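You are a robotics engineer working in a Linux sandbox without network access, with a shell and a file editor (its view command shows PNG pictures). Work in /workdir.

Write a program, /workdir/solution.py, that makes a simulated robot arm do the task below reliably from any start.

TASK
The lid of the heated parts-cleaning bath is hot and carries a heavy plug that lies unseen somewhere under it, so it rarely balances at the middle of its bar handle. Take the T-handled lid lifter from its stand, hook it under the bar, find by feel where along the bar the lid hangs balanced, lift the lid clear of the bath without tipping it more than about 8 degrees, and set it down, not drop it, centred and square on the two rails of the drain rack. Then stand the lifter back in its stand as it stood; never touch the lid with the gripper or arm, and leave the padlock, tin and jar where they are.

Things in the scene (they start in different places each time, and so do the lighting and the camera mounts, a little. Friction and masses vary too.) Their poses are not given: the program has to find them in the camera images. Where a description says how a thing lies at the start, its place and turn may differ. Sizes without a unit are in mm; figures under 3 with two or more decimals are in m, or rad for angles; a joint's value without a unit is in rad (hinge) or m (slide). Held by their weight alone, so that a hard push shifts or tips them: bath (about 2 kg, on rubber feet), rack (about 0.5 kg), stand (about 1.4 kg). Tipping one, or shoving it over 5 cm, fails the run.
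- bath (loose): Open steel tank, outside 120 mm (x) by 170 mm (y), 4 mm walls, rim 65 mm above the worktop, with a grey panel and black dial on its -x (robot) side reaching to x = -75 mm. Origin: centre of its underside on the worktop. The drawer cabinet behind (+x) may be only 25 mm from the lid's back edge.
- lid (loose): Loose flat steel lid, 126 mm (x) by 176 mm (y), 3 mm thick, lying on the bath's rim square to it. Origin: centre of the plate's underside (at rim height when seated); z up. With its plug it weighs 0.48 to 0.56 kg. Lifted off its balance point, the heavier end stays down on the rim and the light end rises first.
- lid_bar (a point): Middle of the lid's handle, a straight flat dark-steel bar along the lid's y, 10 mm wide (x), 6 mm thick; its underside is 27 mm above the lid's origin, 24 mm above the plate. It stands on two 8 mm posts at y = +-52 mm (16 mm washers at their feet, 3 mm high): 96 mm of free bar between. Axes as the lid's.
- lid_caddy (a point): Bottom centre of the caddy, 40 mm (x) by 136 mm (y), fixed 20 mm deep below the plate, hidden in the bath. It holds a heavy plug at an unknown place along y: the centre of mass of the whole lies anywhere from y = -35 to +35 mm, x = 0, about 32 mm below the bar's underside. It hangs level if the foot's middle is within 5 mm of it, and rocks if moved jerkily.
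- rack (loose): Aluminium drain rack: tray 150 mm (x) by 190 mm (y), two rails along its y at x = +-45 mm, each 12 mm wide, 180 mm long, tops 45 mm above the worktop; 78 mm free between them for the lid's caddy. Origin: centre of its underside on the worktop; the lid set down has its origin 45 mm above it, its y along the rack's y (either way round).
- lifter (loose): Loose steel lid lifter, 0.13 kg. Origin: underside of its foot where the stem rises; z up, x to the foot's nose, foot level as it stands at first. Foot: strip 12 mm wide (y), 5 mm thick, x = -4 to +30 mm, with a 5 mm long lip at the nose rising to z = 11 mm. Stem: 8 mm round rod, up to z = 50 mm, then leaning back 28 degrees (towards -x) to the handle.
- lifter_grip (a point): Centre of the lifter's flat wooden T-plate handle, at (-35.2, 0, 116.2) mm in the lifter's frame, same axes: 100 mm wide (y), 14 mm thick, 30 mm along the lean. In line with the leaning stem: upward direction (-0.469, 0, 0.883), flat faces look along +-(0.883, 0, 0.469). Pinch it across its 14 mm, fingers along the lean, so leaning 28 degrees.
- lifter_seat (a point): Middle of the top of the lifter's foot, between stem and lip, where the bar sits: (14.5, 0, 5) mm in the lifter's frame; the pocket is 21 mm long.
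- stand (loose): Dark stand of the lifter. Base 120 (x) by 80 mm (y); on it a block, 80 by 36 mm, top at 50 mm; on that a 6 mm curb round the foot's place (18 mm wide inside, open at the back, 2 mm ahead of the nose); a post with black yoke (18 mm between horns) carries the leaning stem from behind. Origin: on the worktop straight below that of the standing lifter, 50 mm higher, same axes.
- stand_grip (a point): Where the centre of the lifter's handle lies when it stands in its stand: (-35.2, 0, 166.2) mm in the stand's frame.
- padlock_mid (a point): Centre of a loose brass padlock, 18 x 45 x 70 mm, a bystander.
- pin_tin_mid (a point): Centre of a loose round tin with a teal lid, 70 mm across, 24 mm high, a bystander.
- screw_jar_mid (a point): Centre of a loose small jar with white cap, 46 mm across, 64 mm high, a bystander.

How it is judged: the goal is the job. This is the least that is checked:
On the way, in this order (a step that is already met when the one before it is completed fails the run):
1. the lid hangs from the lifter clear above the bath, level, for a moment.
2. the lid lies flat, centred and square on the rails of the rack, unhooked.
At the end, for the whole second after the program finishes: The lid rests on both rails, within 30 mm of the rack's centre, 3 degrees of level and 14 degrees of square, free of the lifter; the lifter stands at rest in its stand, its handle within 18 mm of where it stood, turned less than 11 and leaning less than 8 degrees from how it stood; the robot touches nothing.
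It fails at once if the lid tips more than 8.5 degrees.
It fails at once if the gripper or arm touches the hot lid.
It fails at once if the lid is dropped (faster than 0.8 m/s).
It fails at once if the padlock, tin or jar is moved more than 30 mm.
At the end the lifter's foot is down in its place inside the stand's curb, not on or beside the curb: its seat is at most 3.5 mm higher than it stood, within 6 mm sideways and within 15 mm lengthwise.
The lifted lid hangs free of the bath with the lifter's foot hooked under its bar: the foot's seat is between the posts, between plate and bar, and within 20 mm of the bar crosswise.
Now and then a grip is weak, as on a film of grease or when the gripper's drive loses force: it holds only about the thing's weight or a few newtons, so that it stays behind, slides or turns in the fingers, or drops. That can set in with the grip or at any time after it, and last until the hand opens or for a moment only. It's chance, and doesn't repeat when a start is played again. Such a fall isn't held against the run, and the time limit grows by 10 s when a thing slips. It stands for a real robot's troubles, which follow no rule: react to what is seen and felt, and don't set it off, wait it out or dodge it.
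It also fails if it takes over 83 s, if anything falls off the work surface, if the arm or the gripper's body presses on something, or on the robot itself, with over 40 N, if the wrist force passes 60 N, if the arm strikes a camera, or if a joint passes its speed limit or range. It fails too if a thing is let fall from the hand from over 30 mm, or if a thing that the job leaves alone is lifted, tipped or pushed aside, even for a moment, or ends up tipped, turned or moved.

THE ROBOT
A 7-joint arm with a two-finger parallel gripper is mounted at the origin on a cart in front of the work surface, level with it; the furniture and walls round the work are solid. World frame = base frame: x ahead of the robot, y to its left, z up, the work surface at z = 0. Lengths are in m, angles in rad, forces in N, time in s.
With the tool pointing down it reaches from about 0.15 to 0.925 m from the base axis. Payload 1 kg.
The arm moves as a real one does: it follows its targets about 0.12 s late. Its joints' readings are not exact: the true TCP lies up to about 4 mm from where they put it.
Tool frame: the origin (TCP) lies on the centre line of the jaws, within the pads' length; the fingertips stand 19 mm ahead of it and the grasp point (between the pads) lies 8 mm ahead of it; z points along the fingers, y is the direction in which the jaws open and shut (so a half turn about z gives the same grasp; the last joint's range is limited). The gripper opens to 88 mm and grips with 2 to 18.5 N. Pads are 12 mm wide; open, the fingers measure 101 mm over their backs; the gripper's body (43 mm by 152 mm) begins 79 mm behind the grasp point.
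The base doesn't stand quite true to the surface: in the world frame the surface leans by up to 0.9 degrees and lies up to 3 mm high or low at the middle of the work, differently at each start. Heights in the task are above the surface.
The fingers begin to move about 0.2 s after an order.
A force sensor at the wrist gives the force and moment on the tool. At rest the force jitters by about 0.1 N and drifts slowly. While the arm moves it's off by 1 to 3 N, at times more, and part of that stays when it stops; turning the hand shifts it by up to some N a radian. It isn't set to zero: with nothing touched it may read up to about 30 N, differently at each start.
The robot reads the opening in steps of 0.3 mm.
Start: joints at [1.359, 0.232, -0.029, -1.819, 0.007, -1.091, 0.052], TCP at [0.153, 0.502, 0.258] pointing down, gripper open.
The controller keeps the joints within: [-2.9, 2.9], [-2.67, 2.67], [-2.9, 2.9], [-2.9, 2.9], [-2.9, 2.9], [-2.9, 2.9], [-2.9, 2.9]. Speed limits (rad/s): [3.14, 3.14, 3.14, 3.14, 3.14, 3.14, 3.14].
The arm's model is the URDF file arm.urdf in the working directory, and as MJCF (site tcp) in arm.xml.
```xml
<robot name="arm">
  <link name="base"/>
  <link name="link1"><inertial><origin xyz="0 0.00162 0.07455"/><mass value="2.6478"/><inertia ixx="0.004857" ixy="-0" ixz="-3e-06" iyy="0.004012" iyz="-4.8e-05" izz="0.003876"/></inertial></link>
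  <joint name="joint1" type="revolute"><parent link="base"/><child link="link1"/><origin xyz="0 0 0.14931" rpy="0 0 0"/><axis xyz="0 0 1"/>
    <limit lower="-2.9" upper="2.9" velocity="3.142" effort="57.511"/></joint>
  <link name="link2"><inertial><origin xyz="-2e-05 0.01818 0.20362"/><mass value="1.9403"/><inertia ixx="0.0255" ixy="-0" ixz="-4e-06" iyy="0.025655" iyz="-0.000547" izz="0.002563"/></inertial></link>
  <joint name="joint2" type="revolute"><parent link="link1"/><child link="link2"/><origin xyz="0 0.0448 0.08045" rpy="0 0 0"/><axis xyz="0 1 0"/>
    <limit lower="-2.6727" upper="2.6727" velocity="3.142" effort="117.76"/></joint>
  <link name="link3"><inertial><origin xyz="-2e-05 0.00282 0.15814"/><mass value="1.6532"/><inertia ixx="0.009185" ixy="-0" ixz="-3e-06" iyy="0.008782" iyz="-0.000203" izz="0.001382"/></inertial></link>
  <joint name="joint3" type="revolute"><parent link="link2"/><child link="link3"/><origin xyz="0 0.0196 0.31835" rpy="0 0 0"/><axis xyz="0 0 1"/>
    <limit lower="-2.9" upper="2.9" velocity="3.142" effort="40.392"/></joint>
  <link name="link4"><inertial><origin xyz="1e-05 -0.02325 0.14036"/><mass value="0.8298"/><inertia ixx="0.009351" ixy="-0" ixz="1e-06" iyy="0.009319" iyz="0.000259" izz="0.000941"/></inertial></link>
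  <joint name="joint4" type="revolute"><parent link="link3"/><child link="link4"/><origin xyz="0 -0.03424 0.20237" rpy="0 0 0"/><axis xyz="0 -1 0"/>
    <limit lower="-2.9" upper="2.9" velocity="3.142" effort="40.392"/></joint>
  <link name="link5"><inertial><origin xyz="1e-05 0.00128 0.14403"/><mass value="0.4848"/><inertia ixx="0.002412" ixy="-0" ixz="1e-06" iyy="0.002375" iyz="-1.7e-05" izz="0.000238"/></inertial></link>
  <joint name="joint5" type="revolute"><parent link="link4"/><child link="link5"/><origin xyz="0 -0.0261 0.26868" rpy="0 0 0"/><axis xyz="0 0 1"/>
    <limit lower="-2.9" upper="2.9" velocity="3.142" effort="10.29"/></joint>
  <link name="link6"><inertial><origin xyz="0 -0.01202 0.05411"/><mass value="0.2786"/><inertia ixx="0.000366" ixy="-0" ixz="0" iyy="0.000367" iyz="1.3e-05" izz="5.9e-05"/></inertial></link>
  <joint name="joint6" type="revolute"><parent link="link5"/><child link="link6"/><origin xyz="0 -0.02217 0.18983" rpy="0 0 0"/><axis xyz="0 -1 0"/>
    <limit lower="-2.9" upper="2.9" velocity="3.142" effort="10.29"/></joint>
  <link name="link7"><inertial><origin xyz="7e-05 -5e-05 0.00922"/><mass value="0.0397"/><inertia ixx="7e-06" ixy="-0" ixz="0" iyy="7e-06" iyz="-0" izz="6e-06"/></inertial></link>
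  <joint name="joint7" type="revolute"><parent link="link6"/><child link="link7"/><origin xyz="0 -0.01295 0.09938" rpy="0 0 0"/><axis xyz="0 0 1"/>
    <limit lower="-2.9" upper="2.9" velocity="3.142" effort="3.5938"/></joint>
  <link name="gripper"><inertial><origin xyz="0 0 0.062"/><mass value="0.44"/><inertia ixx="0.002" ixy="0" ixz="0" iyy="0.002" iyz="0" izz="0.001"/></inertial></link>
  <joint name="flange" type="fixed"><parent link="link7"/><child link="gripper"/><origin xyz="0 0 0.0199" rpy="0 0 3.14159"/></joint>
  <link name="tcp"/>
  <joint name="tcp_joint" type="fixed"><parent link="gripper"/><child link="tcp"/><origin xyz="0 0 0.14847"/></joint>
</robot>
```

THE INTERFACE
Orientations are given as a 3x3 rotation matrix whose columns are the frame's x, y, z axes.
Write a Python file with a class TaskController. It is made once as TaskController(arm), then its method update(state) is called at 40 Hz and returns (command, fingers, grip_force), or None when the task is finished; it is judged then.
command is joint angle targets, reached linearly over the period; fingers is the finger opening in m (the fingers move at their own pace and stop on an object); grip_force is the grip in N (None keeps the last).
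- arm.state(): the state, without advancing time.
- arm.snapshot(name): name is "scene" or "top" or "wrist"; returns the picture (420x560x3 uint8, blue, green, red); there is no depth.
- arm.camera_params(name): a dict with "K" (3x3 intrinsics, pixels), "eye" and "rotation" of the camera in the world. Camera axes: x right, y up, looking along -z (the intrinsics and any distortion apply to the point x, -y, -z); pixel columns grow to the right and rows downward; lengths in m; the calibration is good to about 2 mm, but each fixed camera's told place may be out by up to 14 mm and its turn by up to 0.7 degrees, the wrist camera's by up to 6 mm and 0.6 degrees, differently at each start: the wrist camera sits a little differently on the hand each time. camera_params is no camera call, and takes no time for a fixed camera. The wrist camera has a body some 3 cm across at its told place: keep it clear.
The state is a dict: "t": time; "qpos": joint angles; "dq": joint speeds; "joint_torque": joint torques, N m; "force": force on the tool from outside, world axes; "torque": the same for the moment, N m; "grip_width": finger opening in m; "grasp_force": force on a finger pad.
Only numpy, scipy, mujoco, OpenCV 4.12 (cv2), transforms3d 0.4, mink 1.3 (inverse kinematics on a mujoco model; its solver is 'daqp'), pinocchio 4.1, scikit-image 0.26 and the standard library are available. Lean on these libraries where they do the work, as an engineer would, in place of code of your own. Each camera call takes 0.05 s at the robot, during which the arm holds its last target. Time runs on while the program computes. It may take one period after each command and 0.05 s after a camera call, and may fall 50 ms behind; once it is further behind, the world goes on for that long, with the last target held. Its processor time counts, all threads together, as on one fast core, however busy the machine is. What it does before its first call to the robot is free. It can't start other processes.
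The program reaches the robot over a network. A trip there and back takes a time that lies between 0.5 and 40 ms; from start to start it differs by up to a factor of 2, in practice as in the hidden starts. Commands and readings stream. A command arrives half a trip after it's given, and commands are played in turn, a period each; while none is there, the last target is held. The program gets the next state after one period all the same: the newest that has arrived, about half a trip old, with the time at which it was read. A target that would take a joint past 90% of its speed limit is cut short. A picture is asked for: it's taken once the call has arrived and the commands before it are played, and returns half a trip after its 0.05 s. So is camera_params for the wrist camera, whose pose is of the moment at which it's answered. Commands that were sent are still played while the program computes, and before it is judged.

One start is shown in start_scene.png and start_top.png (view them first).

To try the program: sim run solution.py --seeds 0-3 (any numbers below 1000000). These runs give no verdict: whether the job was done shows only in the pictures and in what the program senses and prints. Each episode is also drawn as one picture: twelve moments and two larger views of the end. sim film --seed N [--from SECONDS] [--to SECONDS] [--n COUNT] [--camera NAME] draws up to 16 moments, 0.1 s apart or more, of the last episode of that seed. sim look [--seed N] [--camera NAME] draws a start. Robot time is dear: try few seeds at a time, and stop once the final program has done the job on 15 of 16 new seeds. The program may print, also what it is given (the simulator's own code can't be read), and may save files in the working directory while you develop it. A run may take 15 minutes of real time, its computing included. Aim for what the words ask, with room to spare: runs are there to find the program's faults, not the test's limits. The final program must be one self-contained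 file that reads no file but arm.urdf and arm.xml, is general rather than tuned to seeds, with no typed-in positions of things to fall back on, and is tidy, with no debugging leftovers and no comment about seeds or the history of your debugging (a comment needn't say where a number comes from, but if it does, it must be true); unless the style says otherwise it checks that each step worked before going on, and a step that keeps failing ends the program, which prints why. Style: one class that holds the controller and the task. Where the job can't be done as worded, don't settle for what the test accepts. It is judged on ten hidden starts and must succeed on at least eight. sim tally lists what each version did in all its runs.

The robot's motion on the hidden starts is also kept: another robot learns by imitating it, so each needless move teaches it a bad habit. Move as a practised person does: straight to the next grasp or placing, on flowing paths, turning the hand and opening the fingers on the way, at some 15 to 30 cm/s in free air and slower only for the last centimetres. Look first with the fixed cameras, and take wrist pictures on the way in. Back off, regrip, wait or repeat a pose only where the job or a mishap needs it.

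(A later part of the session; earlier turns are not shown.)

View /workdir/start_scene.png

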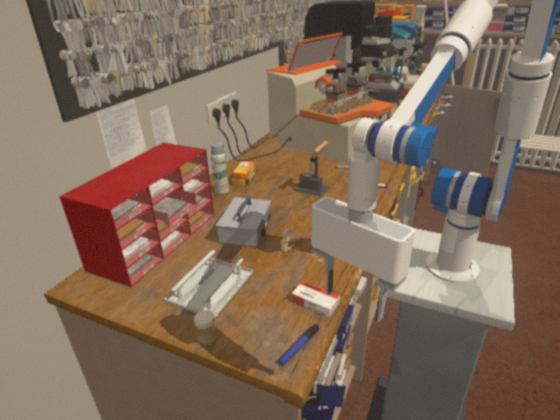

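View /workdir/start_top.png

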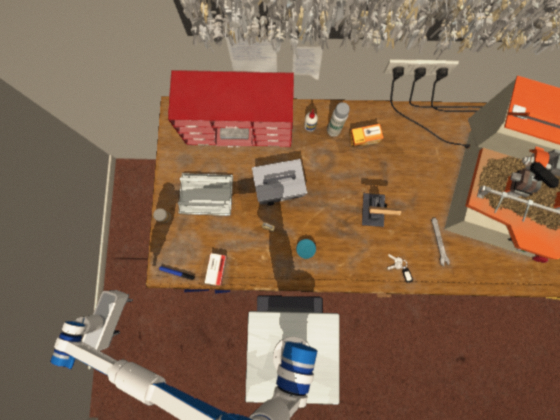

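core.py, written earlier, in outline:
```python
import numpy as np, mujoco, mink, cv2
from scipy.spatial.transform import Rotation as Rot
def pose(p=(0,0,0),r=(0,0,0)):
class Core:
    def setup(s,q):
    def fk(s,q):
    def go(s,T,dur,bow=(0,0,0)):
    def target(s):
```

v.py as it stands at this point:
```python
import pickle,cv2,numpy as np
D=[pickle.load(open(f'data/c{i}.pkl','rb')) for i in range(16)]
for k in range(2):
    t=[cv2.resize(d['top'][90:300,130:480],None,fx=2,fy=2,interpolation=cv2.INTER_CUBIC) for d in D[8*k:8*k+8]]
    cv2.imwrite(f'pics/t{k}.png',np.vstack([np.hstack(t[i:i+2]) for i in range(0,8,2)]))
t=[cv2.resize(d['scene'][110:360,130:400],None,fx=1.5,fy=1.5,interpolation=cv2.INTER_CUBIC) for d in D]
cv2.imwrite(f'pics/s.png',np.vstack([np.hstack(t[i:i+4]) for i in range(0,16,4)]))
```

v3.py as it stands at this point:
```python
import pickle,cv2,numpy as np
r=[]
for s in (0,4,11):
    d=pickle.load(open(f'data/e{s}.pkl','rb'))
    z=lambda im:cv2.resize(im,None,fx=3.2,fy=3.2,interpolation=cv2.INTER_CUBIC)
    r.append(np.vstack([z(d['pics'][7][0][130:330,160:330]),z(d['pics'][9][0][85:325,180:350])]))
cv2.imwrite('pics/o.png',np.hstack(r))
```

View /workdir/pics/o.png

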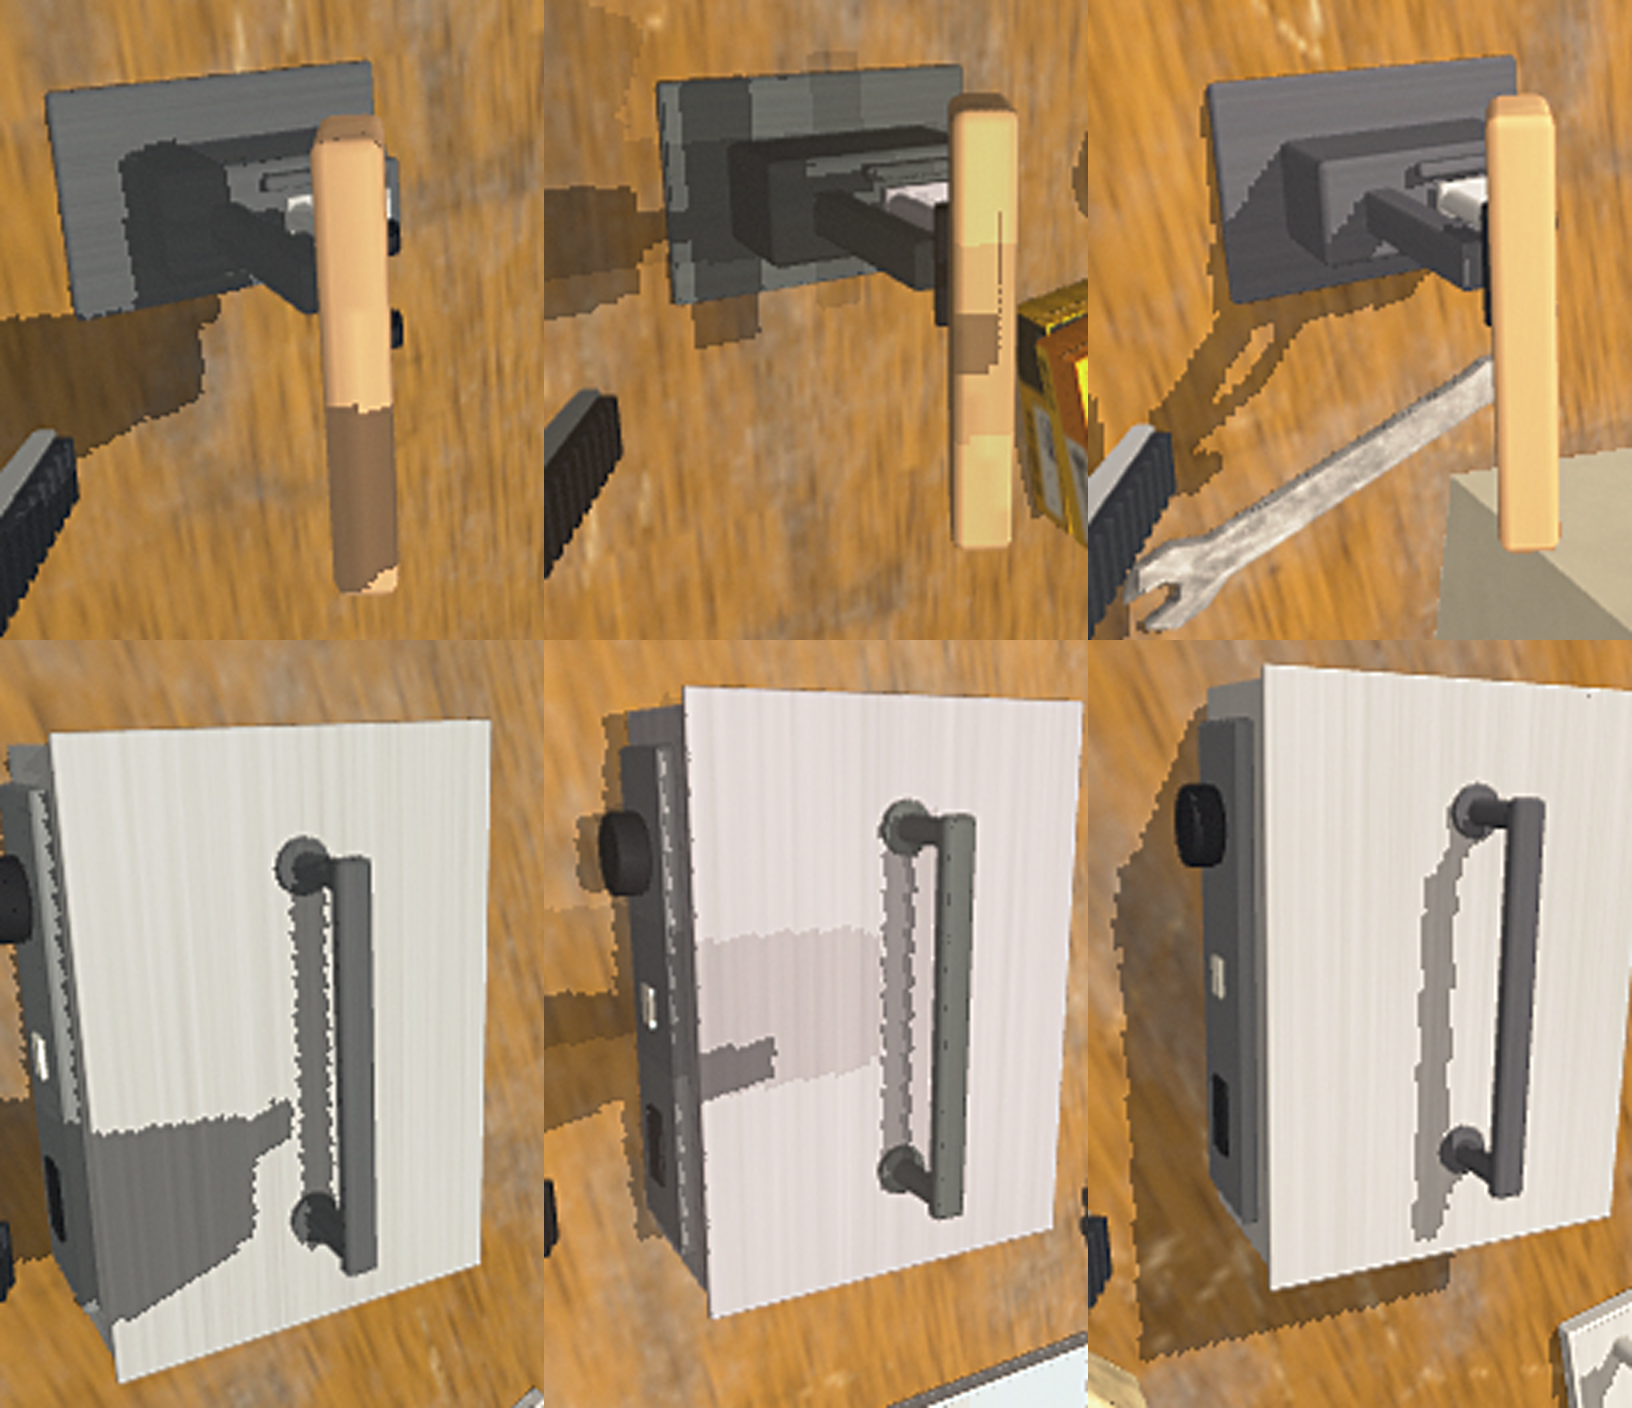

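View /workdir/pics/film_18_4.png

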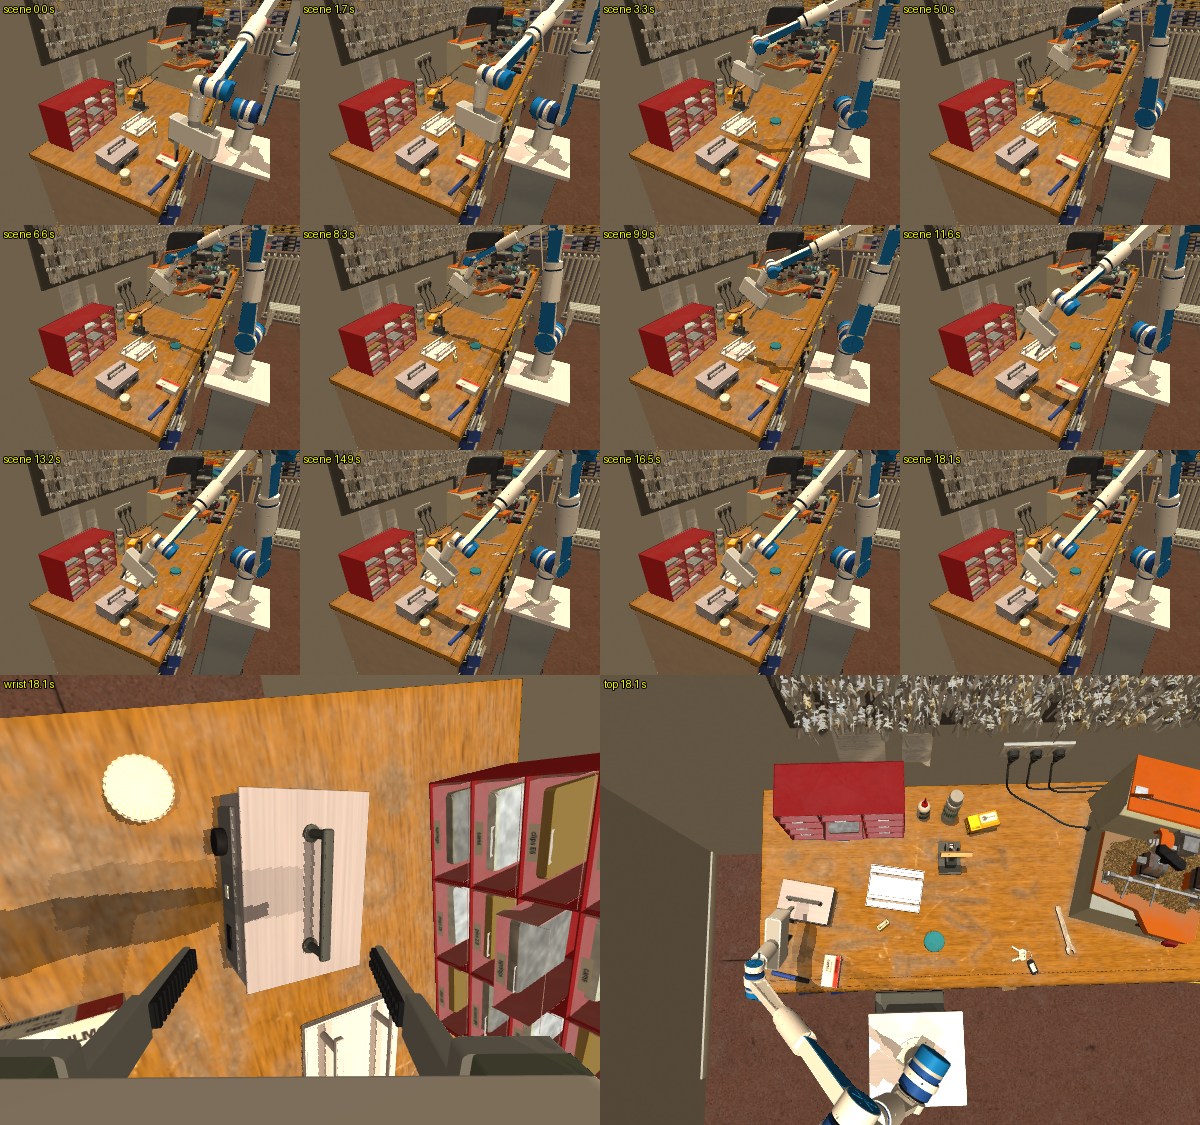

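```bash
cd /workdir; cat > fit.py <<'E'
import numpy as np,cv2,itertools
from collections import namedtuple
from core import pose,inv,GRIP,HOLD
from scipy.ndimage import maximum_filter1d
Box=namedtuple('Box','frame half tint rounding',defaults=(None,0.))
View=namedtuple('View','image K camera')
def apply(T,p): return p@T[:3,:3].T+T[:3,3]
def project(K,p): return p[...,:2]/p[...,2:]*K[0,0]+K[:2,2]
def error(A,B):
    D=inv(A)@B; return np.r_[D[:3,3],cv2.Rodrigues(D[:3,:3])[0].ravel()]
def outline(box,T,K,step=3.):
    """T object->camera"""
    B=T@box.frame; eye=inv(B)[:3,3]; half=np.array(box.half)-box.rounding
    P,N=[],[]
    for k in range(3):
        i,j=(k+1)%3,(k+2)%3
        for a,b in itertools.product((-1,1),repeat=2):
            if (a*eye[i]>half[i])==(b*eye[j]>half[j]) or half[k]==0: continue
            if (half[i]==0 and a<0) or (half[j]==0 and b<0): pass
            ends=np.zeros((2,3));ends[:,i]=a*half[i];ends[:,j]=b*half[j];ends[:,k]=-half[k],half[k]
            c=apply(B,ends)
            if c[:,2].min()<.02: continue
            u=project(K,c);d=u[1]-u[0];L=np.hypot(*d)
            if L<4: continue
            n=np.array([d[1],-d[0]])/L
            n*=np.sign(n@(u[0]-project(K,B[:3,3])))
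            s=np.linspace(1.5/L,1-1.5/L,int(np.clip(L/step,8,40)))[:,None]
            P.append(apply(box.frame,ends[0]+s*(ends[1]-ends[0])));N.append(np.tile(n,(len(s),1)))
    return (np.vstack(P),np.vstack(N)) if P else (np.zeros((0,3)),np.zeros((0,2)))
def hidden(box,T,p,margin=.0015):
    B=inv(T@box.frame);o=B[:3,3];d=apply(B,p)-o+1e-12;h=np.array(box.half)+margin
    a,b=(-h-o)/d,(h-o)/d
    near,far=np.minimum(a,b).max(1),np.maximum(a,b).min(1)
    return (near<far)&(near<1)&(far>0)
def edges(view,T,parts,blockers,reach):
    C=inv(view.camera);T=C@T;K=view.K;out=[]
    off=np.arange(-reach-1,reach+1.01,.5)
    for box in parts:
        if box.tint is None: continue
        P,N=outline(box,T,K);p=apply(T,P)
        grow=box.rounding*K[0,0]/p[:,2]*np.sqrt(1+((p[:,:2]*N).sum(1)/p[:,2])**2)
        u=project(K,p)+N*grow[:,None]
        ok=(u>3).all(1)&(u<np.array(view.image.shape[1::-1])-4).all(1)
        for o in parts:
            if o is not box: ok&=~hidden(o,T,p)
        for o in blockers: ok&=~hidden(o,C,p)
        if not ok.any(): continue
        xy=(u[ok,None]+N[ok,None]*off[:,None]).astype(np.float32)
        prof=cv2.remap(view.image,xy,None,cv2.INTER_LINEAR,borderMode=cv2.BORDER_REPLICATE)
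        drop=prof[:,:-4]-prof[:,4:]
        s=np.maximum(drop@np.float32(box.tint),0) if any(box.tint) else np.linalg.norm(drop,axis=2)*.6
        out.append((P[ok],N[ok],u[ok],s))
    return [np.concatenate(x) for x in zip(*out)] if out else None
def fit(view,prior,parts,sigma,blockers=(),reach=20,dbg=None):
    T=prior.copy();f=view.K[0,0];sigma=np.array(sigma,float);C=inv(view.camera)
    for rnd,r in enumerate((reach,5,3,2)):
        e=edges(view,T,parts,blockers,r)
        if e is None: return T,0.
        P,N,u,s=e;off=np.arange(-r,r+.01,.5);rows=np.arange(len(P))
        if rnd==0:
            g=np.mgrid[-r:r+1:2,-r:r+1:2].reshape(2,-1);g=g[:,np.hypot(*g)<=r]
            wide=maximum_filter1d(np.sqrt(s),7,axis=1);along=N@g
            votes=wide[rows[:,None],np.rint((along+r)*2).astype(int)].mean(0)
            centre,width=along[:,votes.argmax()][:,None],3.
        else: centre,width=0,r*.7
        peak=np.zeros_like(s,bool);peak[:,1:-1]=(s[:,1:-1]>=s[:,:-2])&(s[:,1:-1]>s[:,2:])
        score=peak*(s>8)*s*np.exp(-.5*((off-centre)/width)**2)
        j=np.clip(score.argmax(1),1,len(off)-2);found=score[rows,j]>.5
        a,b,c=s[rows,j-1],s[rows,j],s[rows,j+1]
        d=off[j]+.25*np.clip((a-c)/np.minimum(a-2*b+c,-1e-6),-1,1)
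        want=(project(view.K,apply(C@T,P))*N).sum(1)+d
        w=found*np.minimum(b/25,1)
        for it in range(4):
            M=C@T;p=apply(M,P);res=want-(project(view.K,p)*N).sum(1)
            G=np.c_[N,-(N*p[:,:2]).sum(1)/p[:,2]]*f/p[:,2:]@M[:3,:3]
            J=np.c_[G,np.cross(P,G)]
            sc=(2.,1.,.6,.5)[rnd]
            W=w/(1+((res if rnd or it else d-centre[:,0])/sc)**2)
            x=np.linalg.solve(J.T*W@J+np.diag(sigma**-2),J.T@(W*res)-error(prior,T)/sigma**2)
            T=T@pose(x[:3],x[3:])
    good=found&(abs(res)<1)
    if dbg is not None: dbg.append((u+N*d[:,None],u,good,res,P,N))
    return T,good.mean()
def hand(T,w):
    B=[Box(T@pose((0,0,-.1)),(.022,.076,.029))]
    for s in(-1,1):
        B+=[Box(T@pose((0,s*(w/2+.0035),.002)),(.006,.0035,.017)),Box(T@pose((0,s*(w/2+.012),-.042)),(.009,.012,.031))]
    return B
def draw(img,dbg,z=3):
    im=cv2.resize(img.astype(np.uint8),None,fx=z,fy=z,interpolation=cv2.INTER_CUBIC)
    for m,u,g,*_ in dbg:
        for a,k in zip(u,g): cv2.circle(im,tuple(int(v) for v in np.rint((a+.5)*z-.5)),1,(0,255,0) if k else (0,0,255),-1)
    return im
def prep(img): return cv2.GaussianBlur(img.astype(np.float32),(0,0),.7)
E
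cat > t1.py <<'E'
from fit import *;from core import Core
import pickle,time
np.set_printoptions(precision=2,suppress=True,linewidth=170)
c=Core();c.setup(np.zeros(7));FLIP=np.diag([1.,-1,-1])
D=[pickle.load(open(f'data/c{i}.pkl','rb')) for i in range(16)]
p=D[0]['wrist_p'];T=np.eye(4);T[:3,:3]=p['rotation']@FLIP;T[:3,3]=p['eye'];K=p['K']
mount=inv(c.fk(D[0]['st']['qpos']))@T
def pads(L,th,tip=.019,hw=.006,r=0): return [Box(inv(mount)@pose((0,s*(.0441+th/2),tip-L/2)),(hw,th/2,L/2),(0,-.5,-.5),r) for s in(-1,1)]
def run(*a,show=False):
    E=[];Q=[];ims=[]
    for d in D:
        dbg=[];T,q=fit(View(prep(d['wrist']),K,np.eye(4)),np.eye(4),pads(*a),[.004]*3+[.006]*3,reach=24,dbg=dbg)
        E.append(error(np.eye(4),T)*([1e3]*3+[57.3]*3));Q.append(q)
        if show: ims.append(draw(d['wrist'],dbg)[720:1110,300:1260]);print(E[-1],q)
    if show: cv2.imwrite('pics/o.png',np.vstack([np.hstack(ims[i:i+2]) for i in range(0,8,2)]))
    print(a,np.mean(Q).round(3),np.mean(E,0),np.std(E,0))
if __name__=='__main__':
  for L in(.03,.034,.036,.038,.04,.042,.044):
    for th in(.002,.003):run(L,th)
  run(.038,.003,show=True)
E
python t1.py
```

View /workdir/pics/o.png

```text
(0.03, 0.002) 0.718 [-0.01 -0.1  -2.52  0.01  0.02  0.08] [2.24 2.09 2.39 0.06 0.09 0.16]
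(0.03, 0.003) 0.555 [-0.38  0.85 -1.56 -0.03  0.05 -0.  ] [2.35 2.17 2.17 0.08 0.1  0.21]
(0.034, 0.002) 0.725 [-0.02 -0.07 -2.59  0.02  0.04  0.1 ] [2.19 2.23 2.26 0.06 0.1  0.24]
(0.034, 0.003) 0.555 [-0.29  0.85 -1.45  0.    0.05  0.05] [2.4  2.24 1.74 0.09 0.09 0.21]
(0.036, 0.002) 0.711 [-0.01 -0.18 -2.53  0.01 -0.02 -0.04] [2.23 2.27 1.8  0.05 0.1  0.21]
(0.036, 0.003) 0.571 [-0.37  1.14 -1.59  0.03  0.04  0.05] [2.32 2.24 2.05 0.11 0.09 0.23]
(0.038, 0.002) 0.75 [-0.02 -0.14 -2.38  0.02  0.04  0.11] [2.19 2.22 2.05 0.05 0.1  0.14]
(0.038, 0.003) 0.562 [-0.26  0.87 -1.54  0.01  0.05  0.08] [2.36 2.23 1.67 0.1  0.11 0.22]
(0.04, 0.002) 0.732 [-0.04 -0.27 -2.28  0.    0.    0.  ] [2.17 2.17 1.65 0.07 0.15 0.16]
(0.04, 0.003) 0.564 [-0.22  1.15 -1.85  0.04  0.04  0.09] [2.44 2.24 1.79 0.12 0.1  0.26]
(0.042, 0.002) 0.754 [-0.01 -0.11 -2.45  0.03  0.02  0.06] [2.21 2.18 2.27 0.07 0.12 0.17]
(0.042, 0.003) 0.56 [-0.22  0.9  -1.86  0.03  0.04  0.02] [2.28 2.3  1.38 0.12 0.13 0.23]
(0.044, 0.002) 0.758 [ 0.04 -0.05 -2.89  0.01 -0.03 -0.01] [2.21 2.3  1.93 0.07 0.13 0.17]
(0.044, 0.003) 0.597 [ 0.01  1.03 -2.69  0.09  0.02  0.  ] [2.31 2.43 1.97 0.16 0.11 0.3 ]
[-4.19  2.41 -0.99 -0.01 -0.01 -0.08] 0.5939849624060151
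[ 1.53  3.4  -2.02 -0.07 -0.04 -0.38] 0.5597014925373134
[ 1.05  3.67 -1.28  0.04  0.05  0.16] 0.5939849624060151
[ 0.22  0.16 -3.34 -0.07 -0.06  0.09] 0.6567164179104478
[ 0.8  -4.37 -0.84  0.17  0.06 -0.05] 0.6015625
[ 0.06 -1.15  0.57  0.21  0.1   0.2 ] 0.5271317829457365
[ 2.74 -0.37 -2.22  0.06  0.02  0.24] 0.4015151515151515
[-1.84  0.28 -1.83 -0.12  0.01 -0.1 ] 0.5789473684210527
[-2.67  1.7  -1.96 -0.05  0.22  0.29] 0.5714285714285714
[ 1.87  0.57 -2.73  0.02  0.18  0.1 ] 0.5984848484848485
[-3.95  2.32  2.86 -0.1  -0.08 -0.3 ] 0.5538461538461539
[1.24 4.19 0.15 0.08 0.15 0.12] 0.6212121212121212
[ 0.26 -2.36 -1.96  0.06  0.12  0.51] 0.38461538461538464
[ 2.3   1.27 -3.71  0.14  0.21  0.06] 0.5639097744360902
[ 1.21  2.6  -1.28 -0.05  0.03  0.04] 0.5939849624060151
[-4.84 -0.4  -4.06 -0.12 -0.18  0.3 ] 0.5864661654135338
(0.038, 0.003) 0.562 [-0.26  0.87 -1.54  0.01  0.05  0.08] [2.36 2.23 1.67 0.1  0.11 0.22]
```

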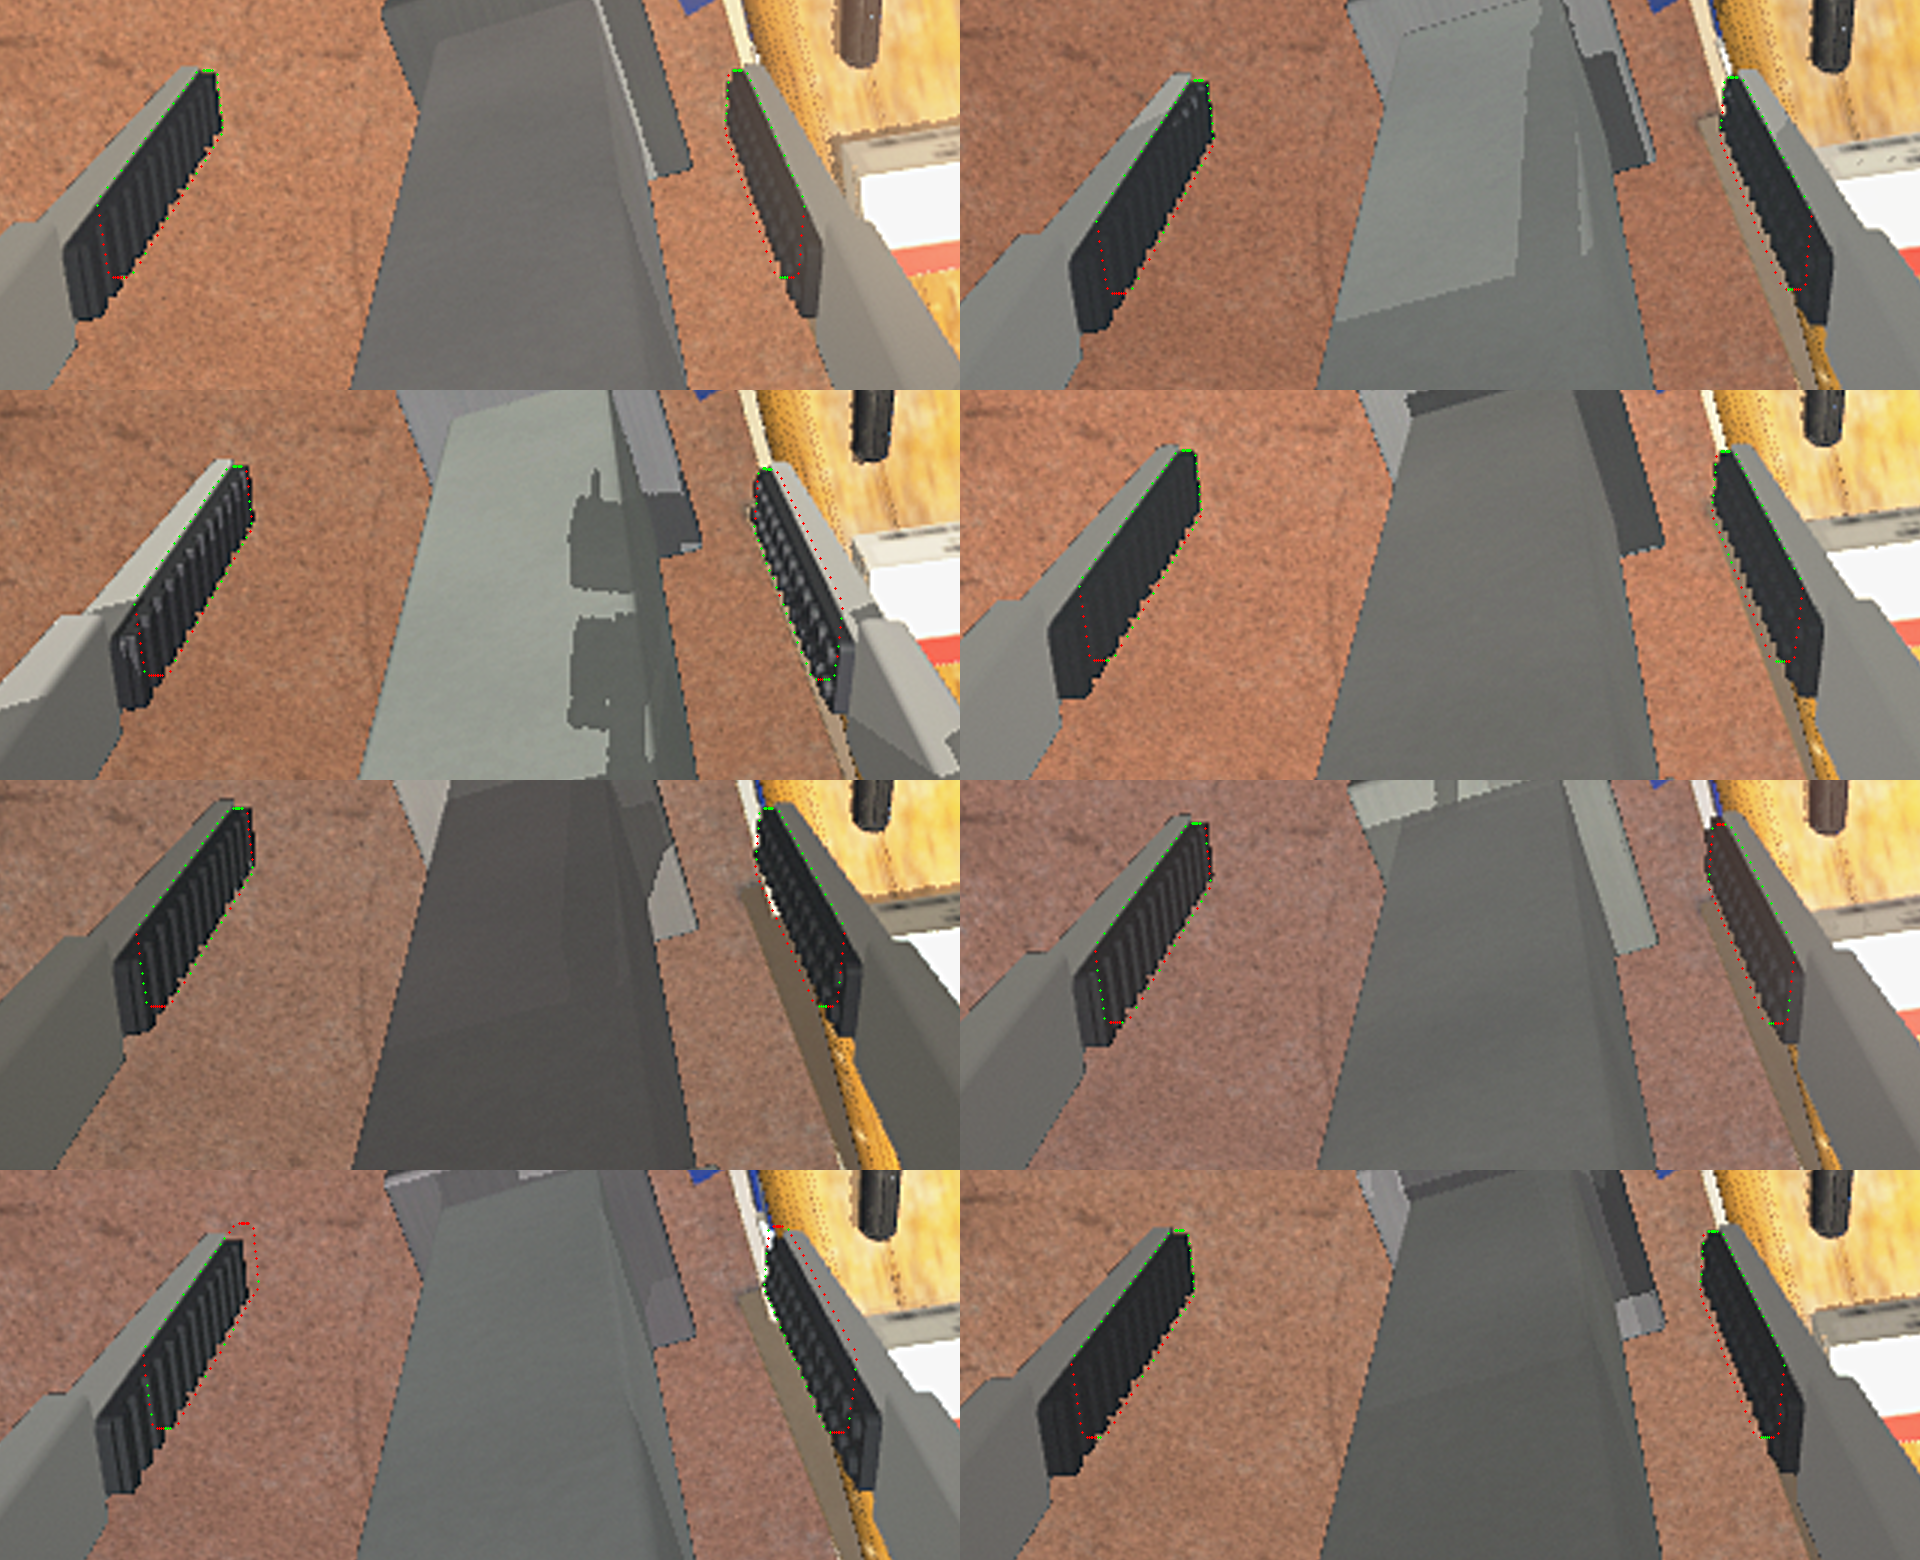

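```bash
cd /workdir; cat > t2.py <<'E'
from t1 import *
for L in(.044,.045,.046,.047,.048):
    for th in(.0015,.002,.0025):
      for r in (0,.0007): run(L,th,.019,.006,r)
run(.046,.002,show=True)
E
python t2.py
```

```text
(0.044, 0.0015, 0.019, 0.006, 0) 0.818 [ 0.12 -0.9  -2.32 -0.04 -0.05 -0.02] [2.17 2.1  2.24 0.07 0.14 0.14]
(0.044, 0.0015, 0.019, 0.006, 0.0007) 0.594 [ 0.08 -1.17 -1.85 -0.01 -0.01  0.06] [2.32 2.14 1.93 0.03 0.09 0.04]
(0.044, 0.002, 0.019, 0.006, 0) 0.758 [ 0.04 -0.05 -2.89  0.01 -0.03 -0.01] [2.21 2.3  1.93 0.07 0.13 0.17]
(0.044, 0.002, 0.019, 0.006, 0.0007) 0.784 [ 0.06 -0.76 -1.69 -0.04 -0.04  0.02] [2.25 2.03 2.24 0.06 0.13 0.14]
(0.044, 0.0025, 0.019, 0.006, 0) 0.685 [ 0.09  0.51 -2.85  0.07 -0.03  0.  ] [2.46 2.44 2.17 0.12 0.11 0.24]
(0.044, 0.0025, 0.019, 0.006, 0.0007) 0.867 [-0.17 -0.09 -2.08 -0.03 -0.01 -0.09] [2.27 2.28 1.71 0.06 0.14 0.15]
(0.045, 0.0015, 0.019, 0.006, 0) 0.793 [ 0.1  -0.86 -2.72 -0.06 -0.05 -0.03] [2.13 2.27 1.54 0.07 0.16 0.14]
(0.045, 0.0015, 0.019, 0.006, 0.0007) 0.603 [ 0.24 -1.04 -2.27 -0.02 -0.07  0.04] [2.27 2.21 1.89 0.03 0.1  0.05]
(0.045, 0.002, 0.019, 0.006, 0) 0.776 [ 0.04 -0.03 -2.86  0.02 -0.04 -0.03] [2.27 2.26 2.18 0.08 0.13 0.19]
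(0.045, 0.002, 0.019, 0.006, 0.0007) 0.748 [ 0.05 -0.68 -2.01 -0.04 -0.05 -0.03] [2.16 2.3  1.62 0.05 0.14 0.11]
(0.045, 0.0025, 0.019, 0.006, 0) 0.751 [ 0.21 -0.11 -2.31 -0.16 -0.06  0.05] [2.43 2.29 2.11 0.16 0.12 0.23]
(0.045, 0.0025, 0.019, 0.006, 0.0007) 0.858 [-0.27  0.03 -2.54 -0.04  0.   -0.14] [2.29 2.15 2.04 0.06 0.13 0.13]
(0.046, 0.0015, 0.019, 0.006, 0) 0.793 [-0.01 -0.75 -2.96 -0.04 -0.02 -0.07] [2.2  2.29 2.1  0.06 0.14 0.11]
(0.046, 0.0015, 0.019, 0.006, 0.0007) 0.612 [ 0.37 -1.03 -2.22 -0.03 -0.11  0.01] [2.33 2.18 1.73 0.05 0.1  0.09]
(0.046, 0.002, 0.019, 0.006, 0) 0.826 [ 0.02 -0.19 -2.32  0.03 -0.02 -0.03] [2.23 2.25 2.38 0.08 0.14 0.21]
(0.046, 0.002, 0.019, 0.006, 0.0007) 0.748 [-0.03 -0.46 -3.03 -0.05 -0.04 -0.05] [2.25 2.23 2.49 0.06 0.14 0.12]
(0.046, 0.0025, 0.019, 0.006, 0) 0.748 [ 0.38 -0.42 -1.8  -0.24 -0.12  0.07] [2.3  2.24 2.19 0.18 0.14 0.16]
(0.046, 0.0025, 0.019, 0.006, 0.0007) 0.877 [-0.3   0.15 -3.03 -0.04 -0.01 -0.19] [2.26 2.26 2.06 0.07 0.13 0.18]
(0.047, 0.0015, 0.019, 0.006, 0) 0.804 [ 0.13 -0.79 -2.77 -0.03 -0.07 -0.05] [2.12 2.27 1.65 0.07 0.16 0.16]
(0.047, 0.0015, 0.019, 0.006, 0.0007) 0.584 [ 0.32 -0.9  -2.99 -0.03 -0.1   0.03] [2.17 2.35 2.63 0.04 0.13 0.06]
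(0.047, 0.002, 0.019, 0.006, 0) 0.839 [ 0.1  -0.49 -1.68 -0.01 -0.06 -0.03] [2.28 2.25 2.29 0.08 0.14 0.21]
(0.047, 0.002, 0.019, 0.006, 0.0007) 0.758 [-0.03 -0.44 -3.35 -0.07 -0.06 -0.09] [2.28 2.28 2.   0.07 0.14 0.15]
(0.047, 0.0025, 0.019, 0.006, 0) 0.7 [ 0.23 -0.43 -1.23 -0.12 -0.07  0.04] [2.27 2.12 2.07 0.18 0.18 0.17]
(0.047, 0.0025, 0.019, 0.006, 0.0007) 0.882 [-0.34  0.04 -2.66 -0.04  0.01 -0.19] [2.23 2.27 2.1  0.07 0.13 0.15]
(0.048, 0.0015, 0.019, 0.006, 0) 0.791 [ 0.11 -0.99 -2.45 -0.07 -0.05 -0.02] [2.17 2.17 2.15 0.09 0.17 0.13]
(0.048, 0.0015, 0.019, 0.006, 0.0007) 0.609 [ 0.36 -0.92 -3.18 -0.03 -0.11  0.06] [2.22 2.3  2.21 0.05 0.1  0.1 ]
(0.048, 0.002, 0.019, 0.006, 0) 0.819 [ 0.11 -0.8  -0.95 -0.03 -0.07 -0.05] [2.25 2.16 2.08 0.08 0.17 0.19]
(0.048, 0.002, 0.019, 0.006, 0.0007) 0.772 [-0.03 -0.55 -2.86 -0.07 -0.05 -0.06] [2.15 2.22 2.1  0.06 0.14 0.13]
(0.048, 0.0025, 0.019, 0.006, 0) 0.673 [ 0.03 -0.47 -1.1  -0.09 -0.06 -0.11] [2.31 2.24 2.22 0.1  0.15 0.25]
(0.048, 0.0025, 0.019, 0.006, 0.0007) 0.933 [-0.51 -0.09 -2.21 -0.04  0.09 -0.16] [2.31 2.19 2.47 0.08 0.14 0.11]
[-3.28  1.4  -2.6  -0.04 -0.2  -0.03] 0.8848920863309353
[ 2.17  2.43 -3.31  0.04 -0.19 -0.46] 0.851063829787234
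[ 0.58  2.78 -0.67 -0.02  0.15  0.17] 0.8333333333333334
[ 0.37 -0.71 -4.79  0.06 -0.07 -0.18] 0.8
[ 1.34 -5.44 -1.06  0.2   0.11  0.11] 0.8409090909090909
[ 0.34 -3.36  1.86  0.06 -0.1  -0.26] 0.8846153846153846
[ 2.06 -1.66  0.4   0.05  0.14  0.32] 0.6893939393939394
[-1.58 -0.82 -3.38 -0.08 -0.03 -0.27] 0.8345323741007195
[-2.03  0.63 -2.98  0.03  0.11  0.33] 0.8633093525179856
[ 2.23 -0.26 -4.08  0.16  0.07 -0.07] 0.8285714285714286
[-3.1   1.47  1.4   0.02 -0.22 -0.14] 0.8571428571428571
[ 1.33  2.68  0.74 -0.04  0.19  0.05] 0.8296296296296296
[-0.28 -2.45 -4.77  0.03 -0.1  -0.15] 0.7194244604316546
[ 2.95 -0.06 -5.17  0.08  0.13  0.14] 0.8439716312056738
[ 1.86  1.76 -2.96  0.04 -0.11  0.01] 0.8285714285714286
[-4.69 -1.37 -5.79 -0.11 -0.21  0.01] 0.8322147651006712
(0.046, 0.002) 0.826 [ 0.02 -0.19 -2.32  0.03 -0.02 -0.03] [2.23 2.25 2.38 0.08 0.14 0.21]
```

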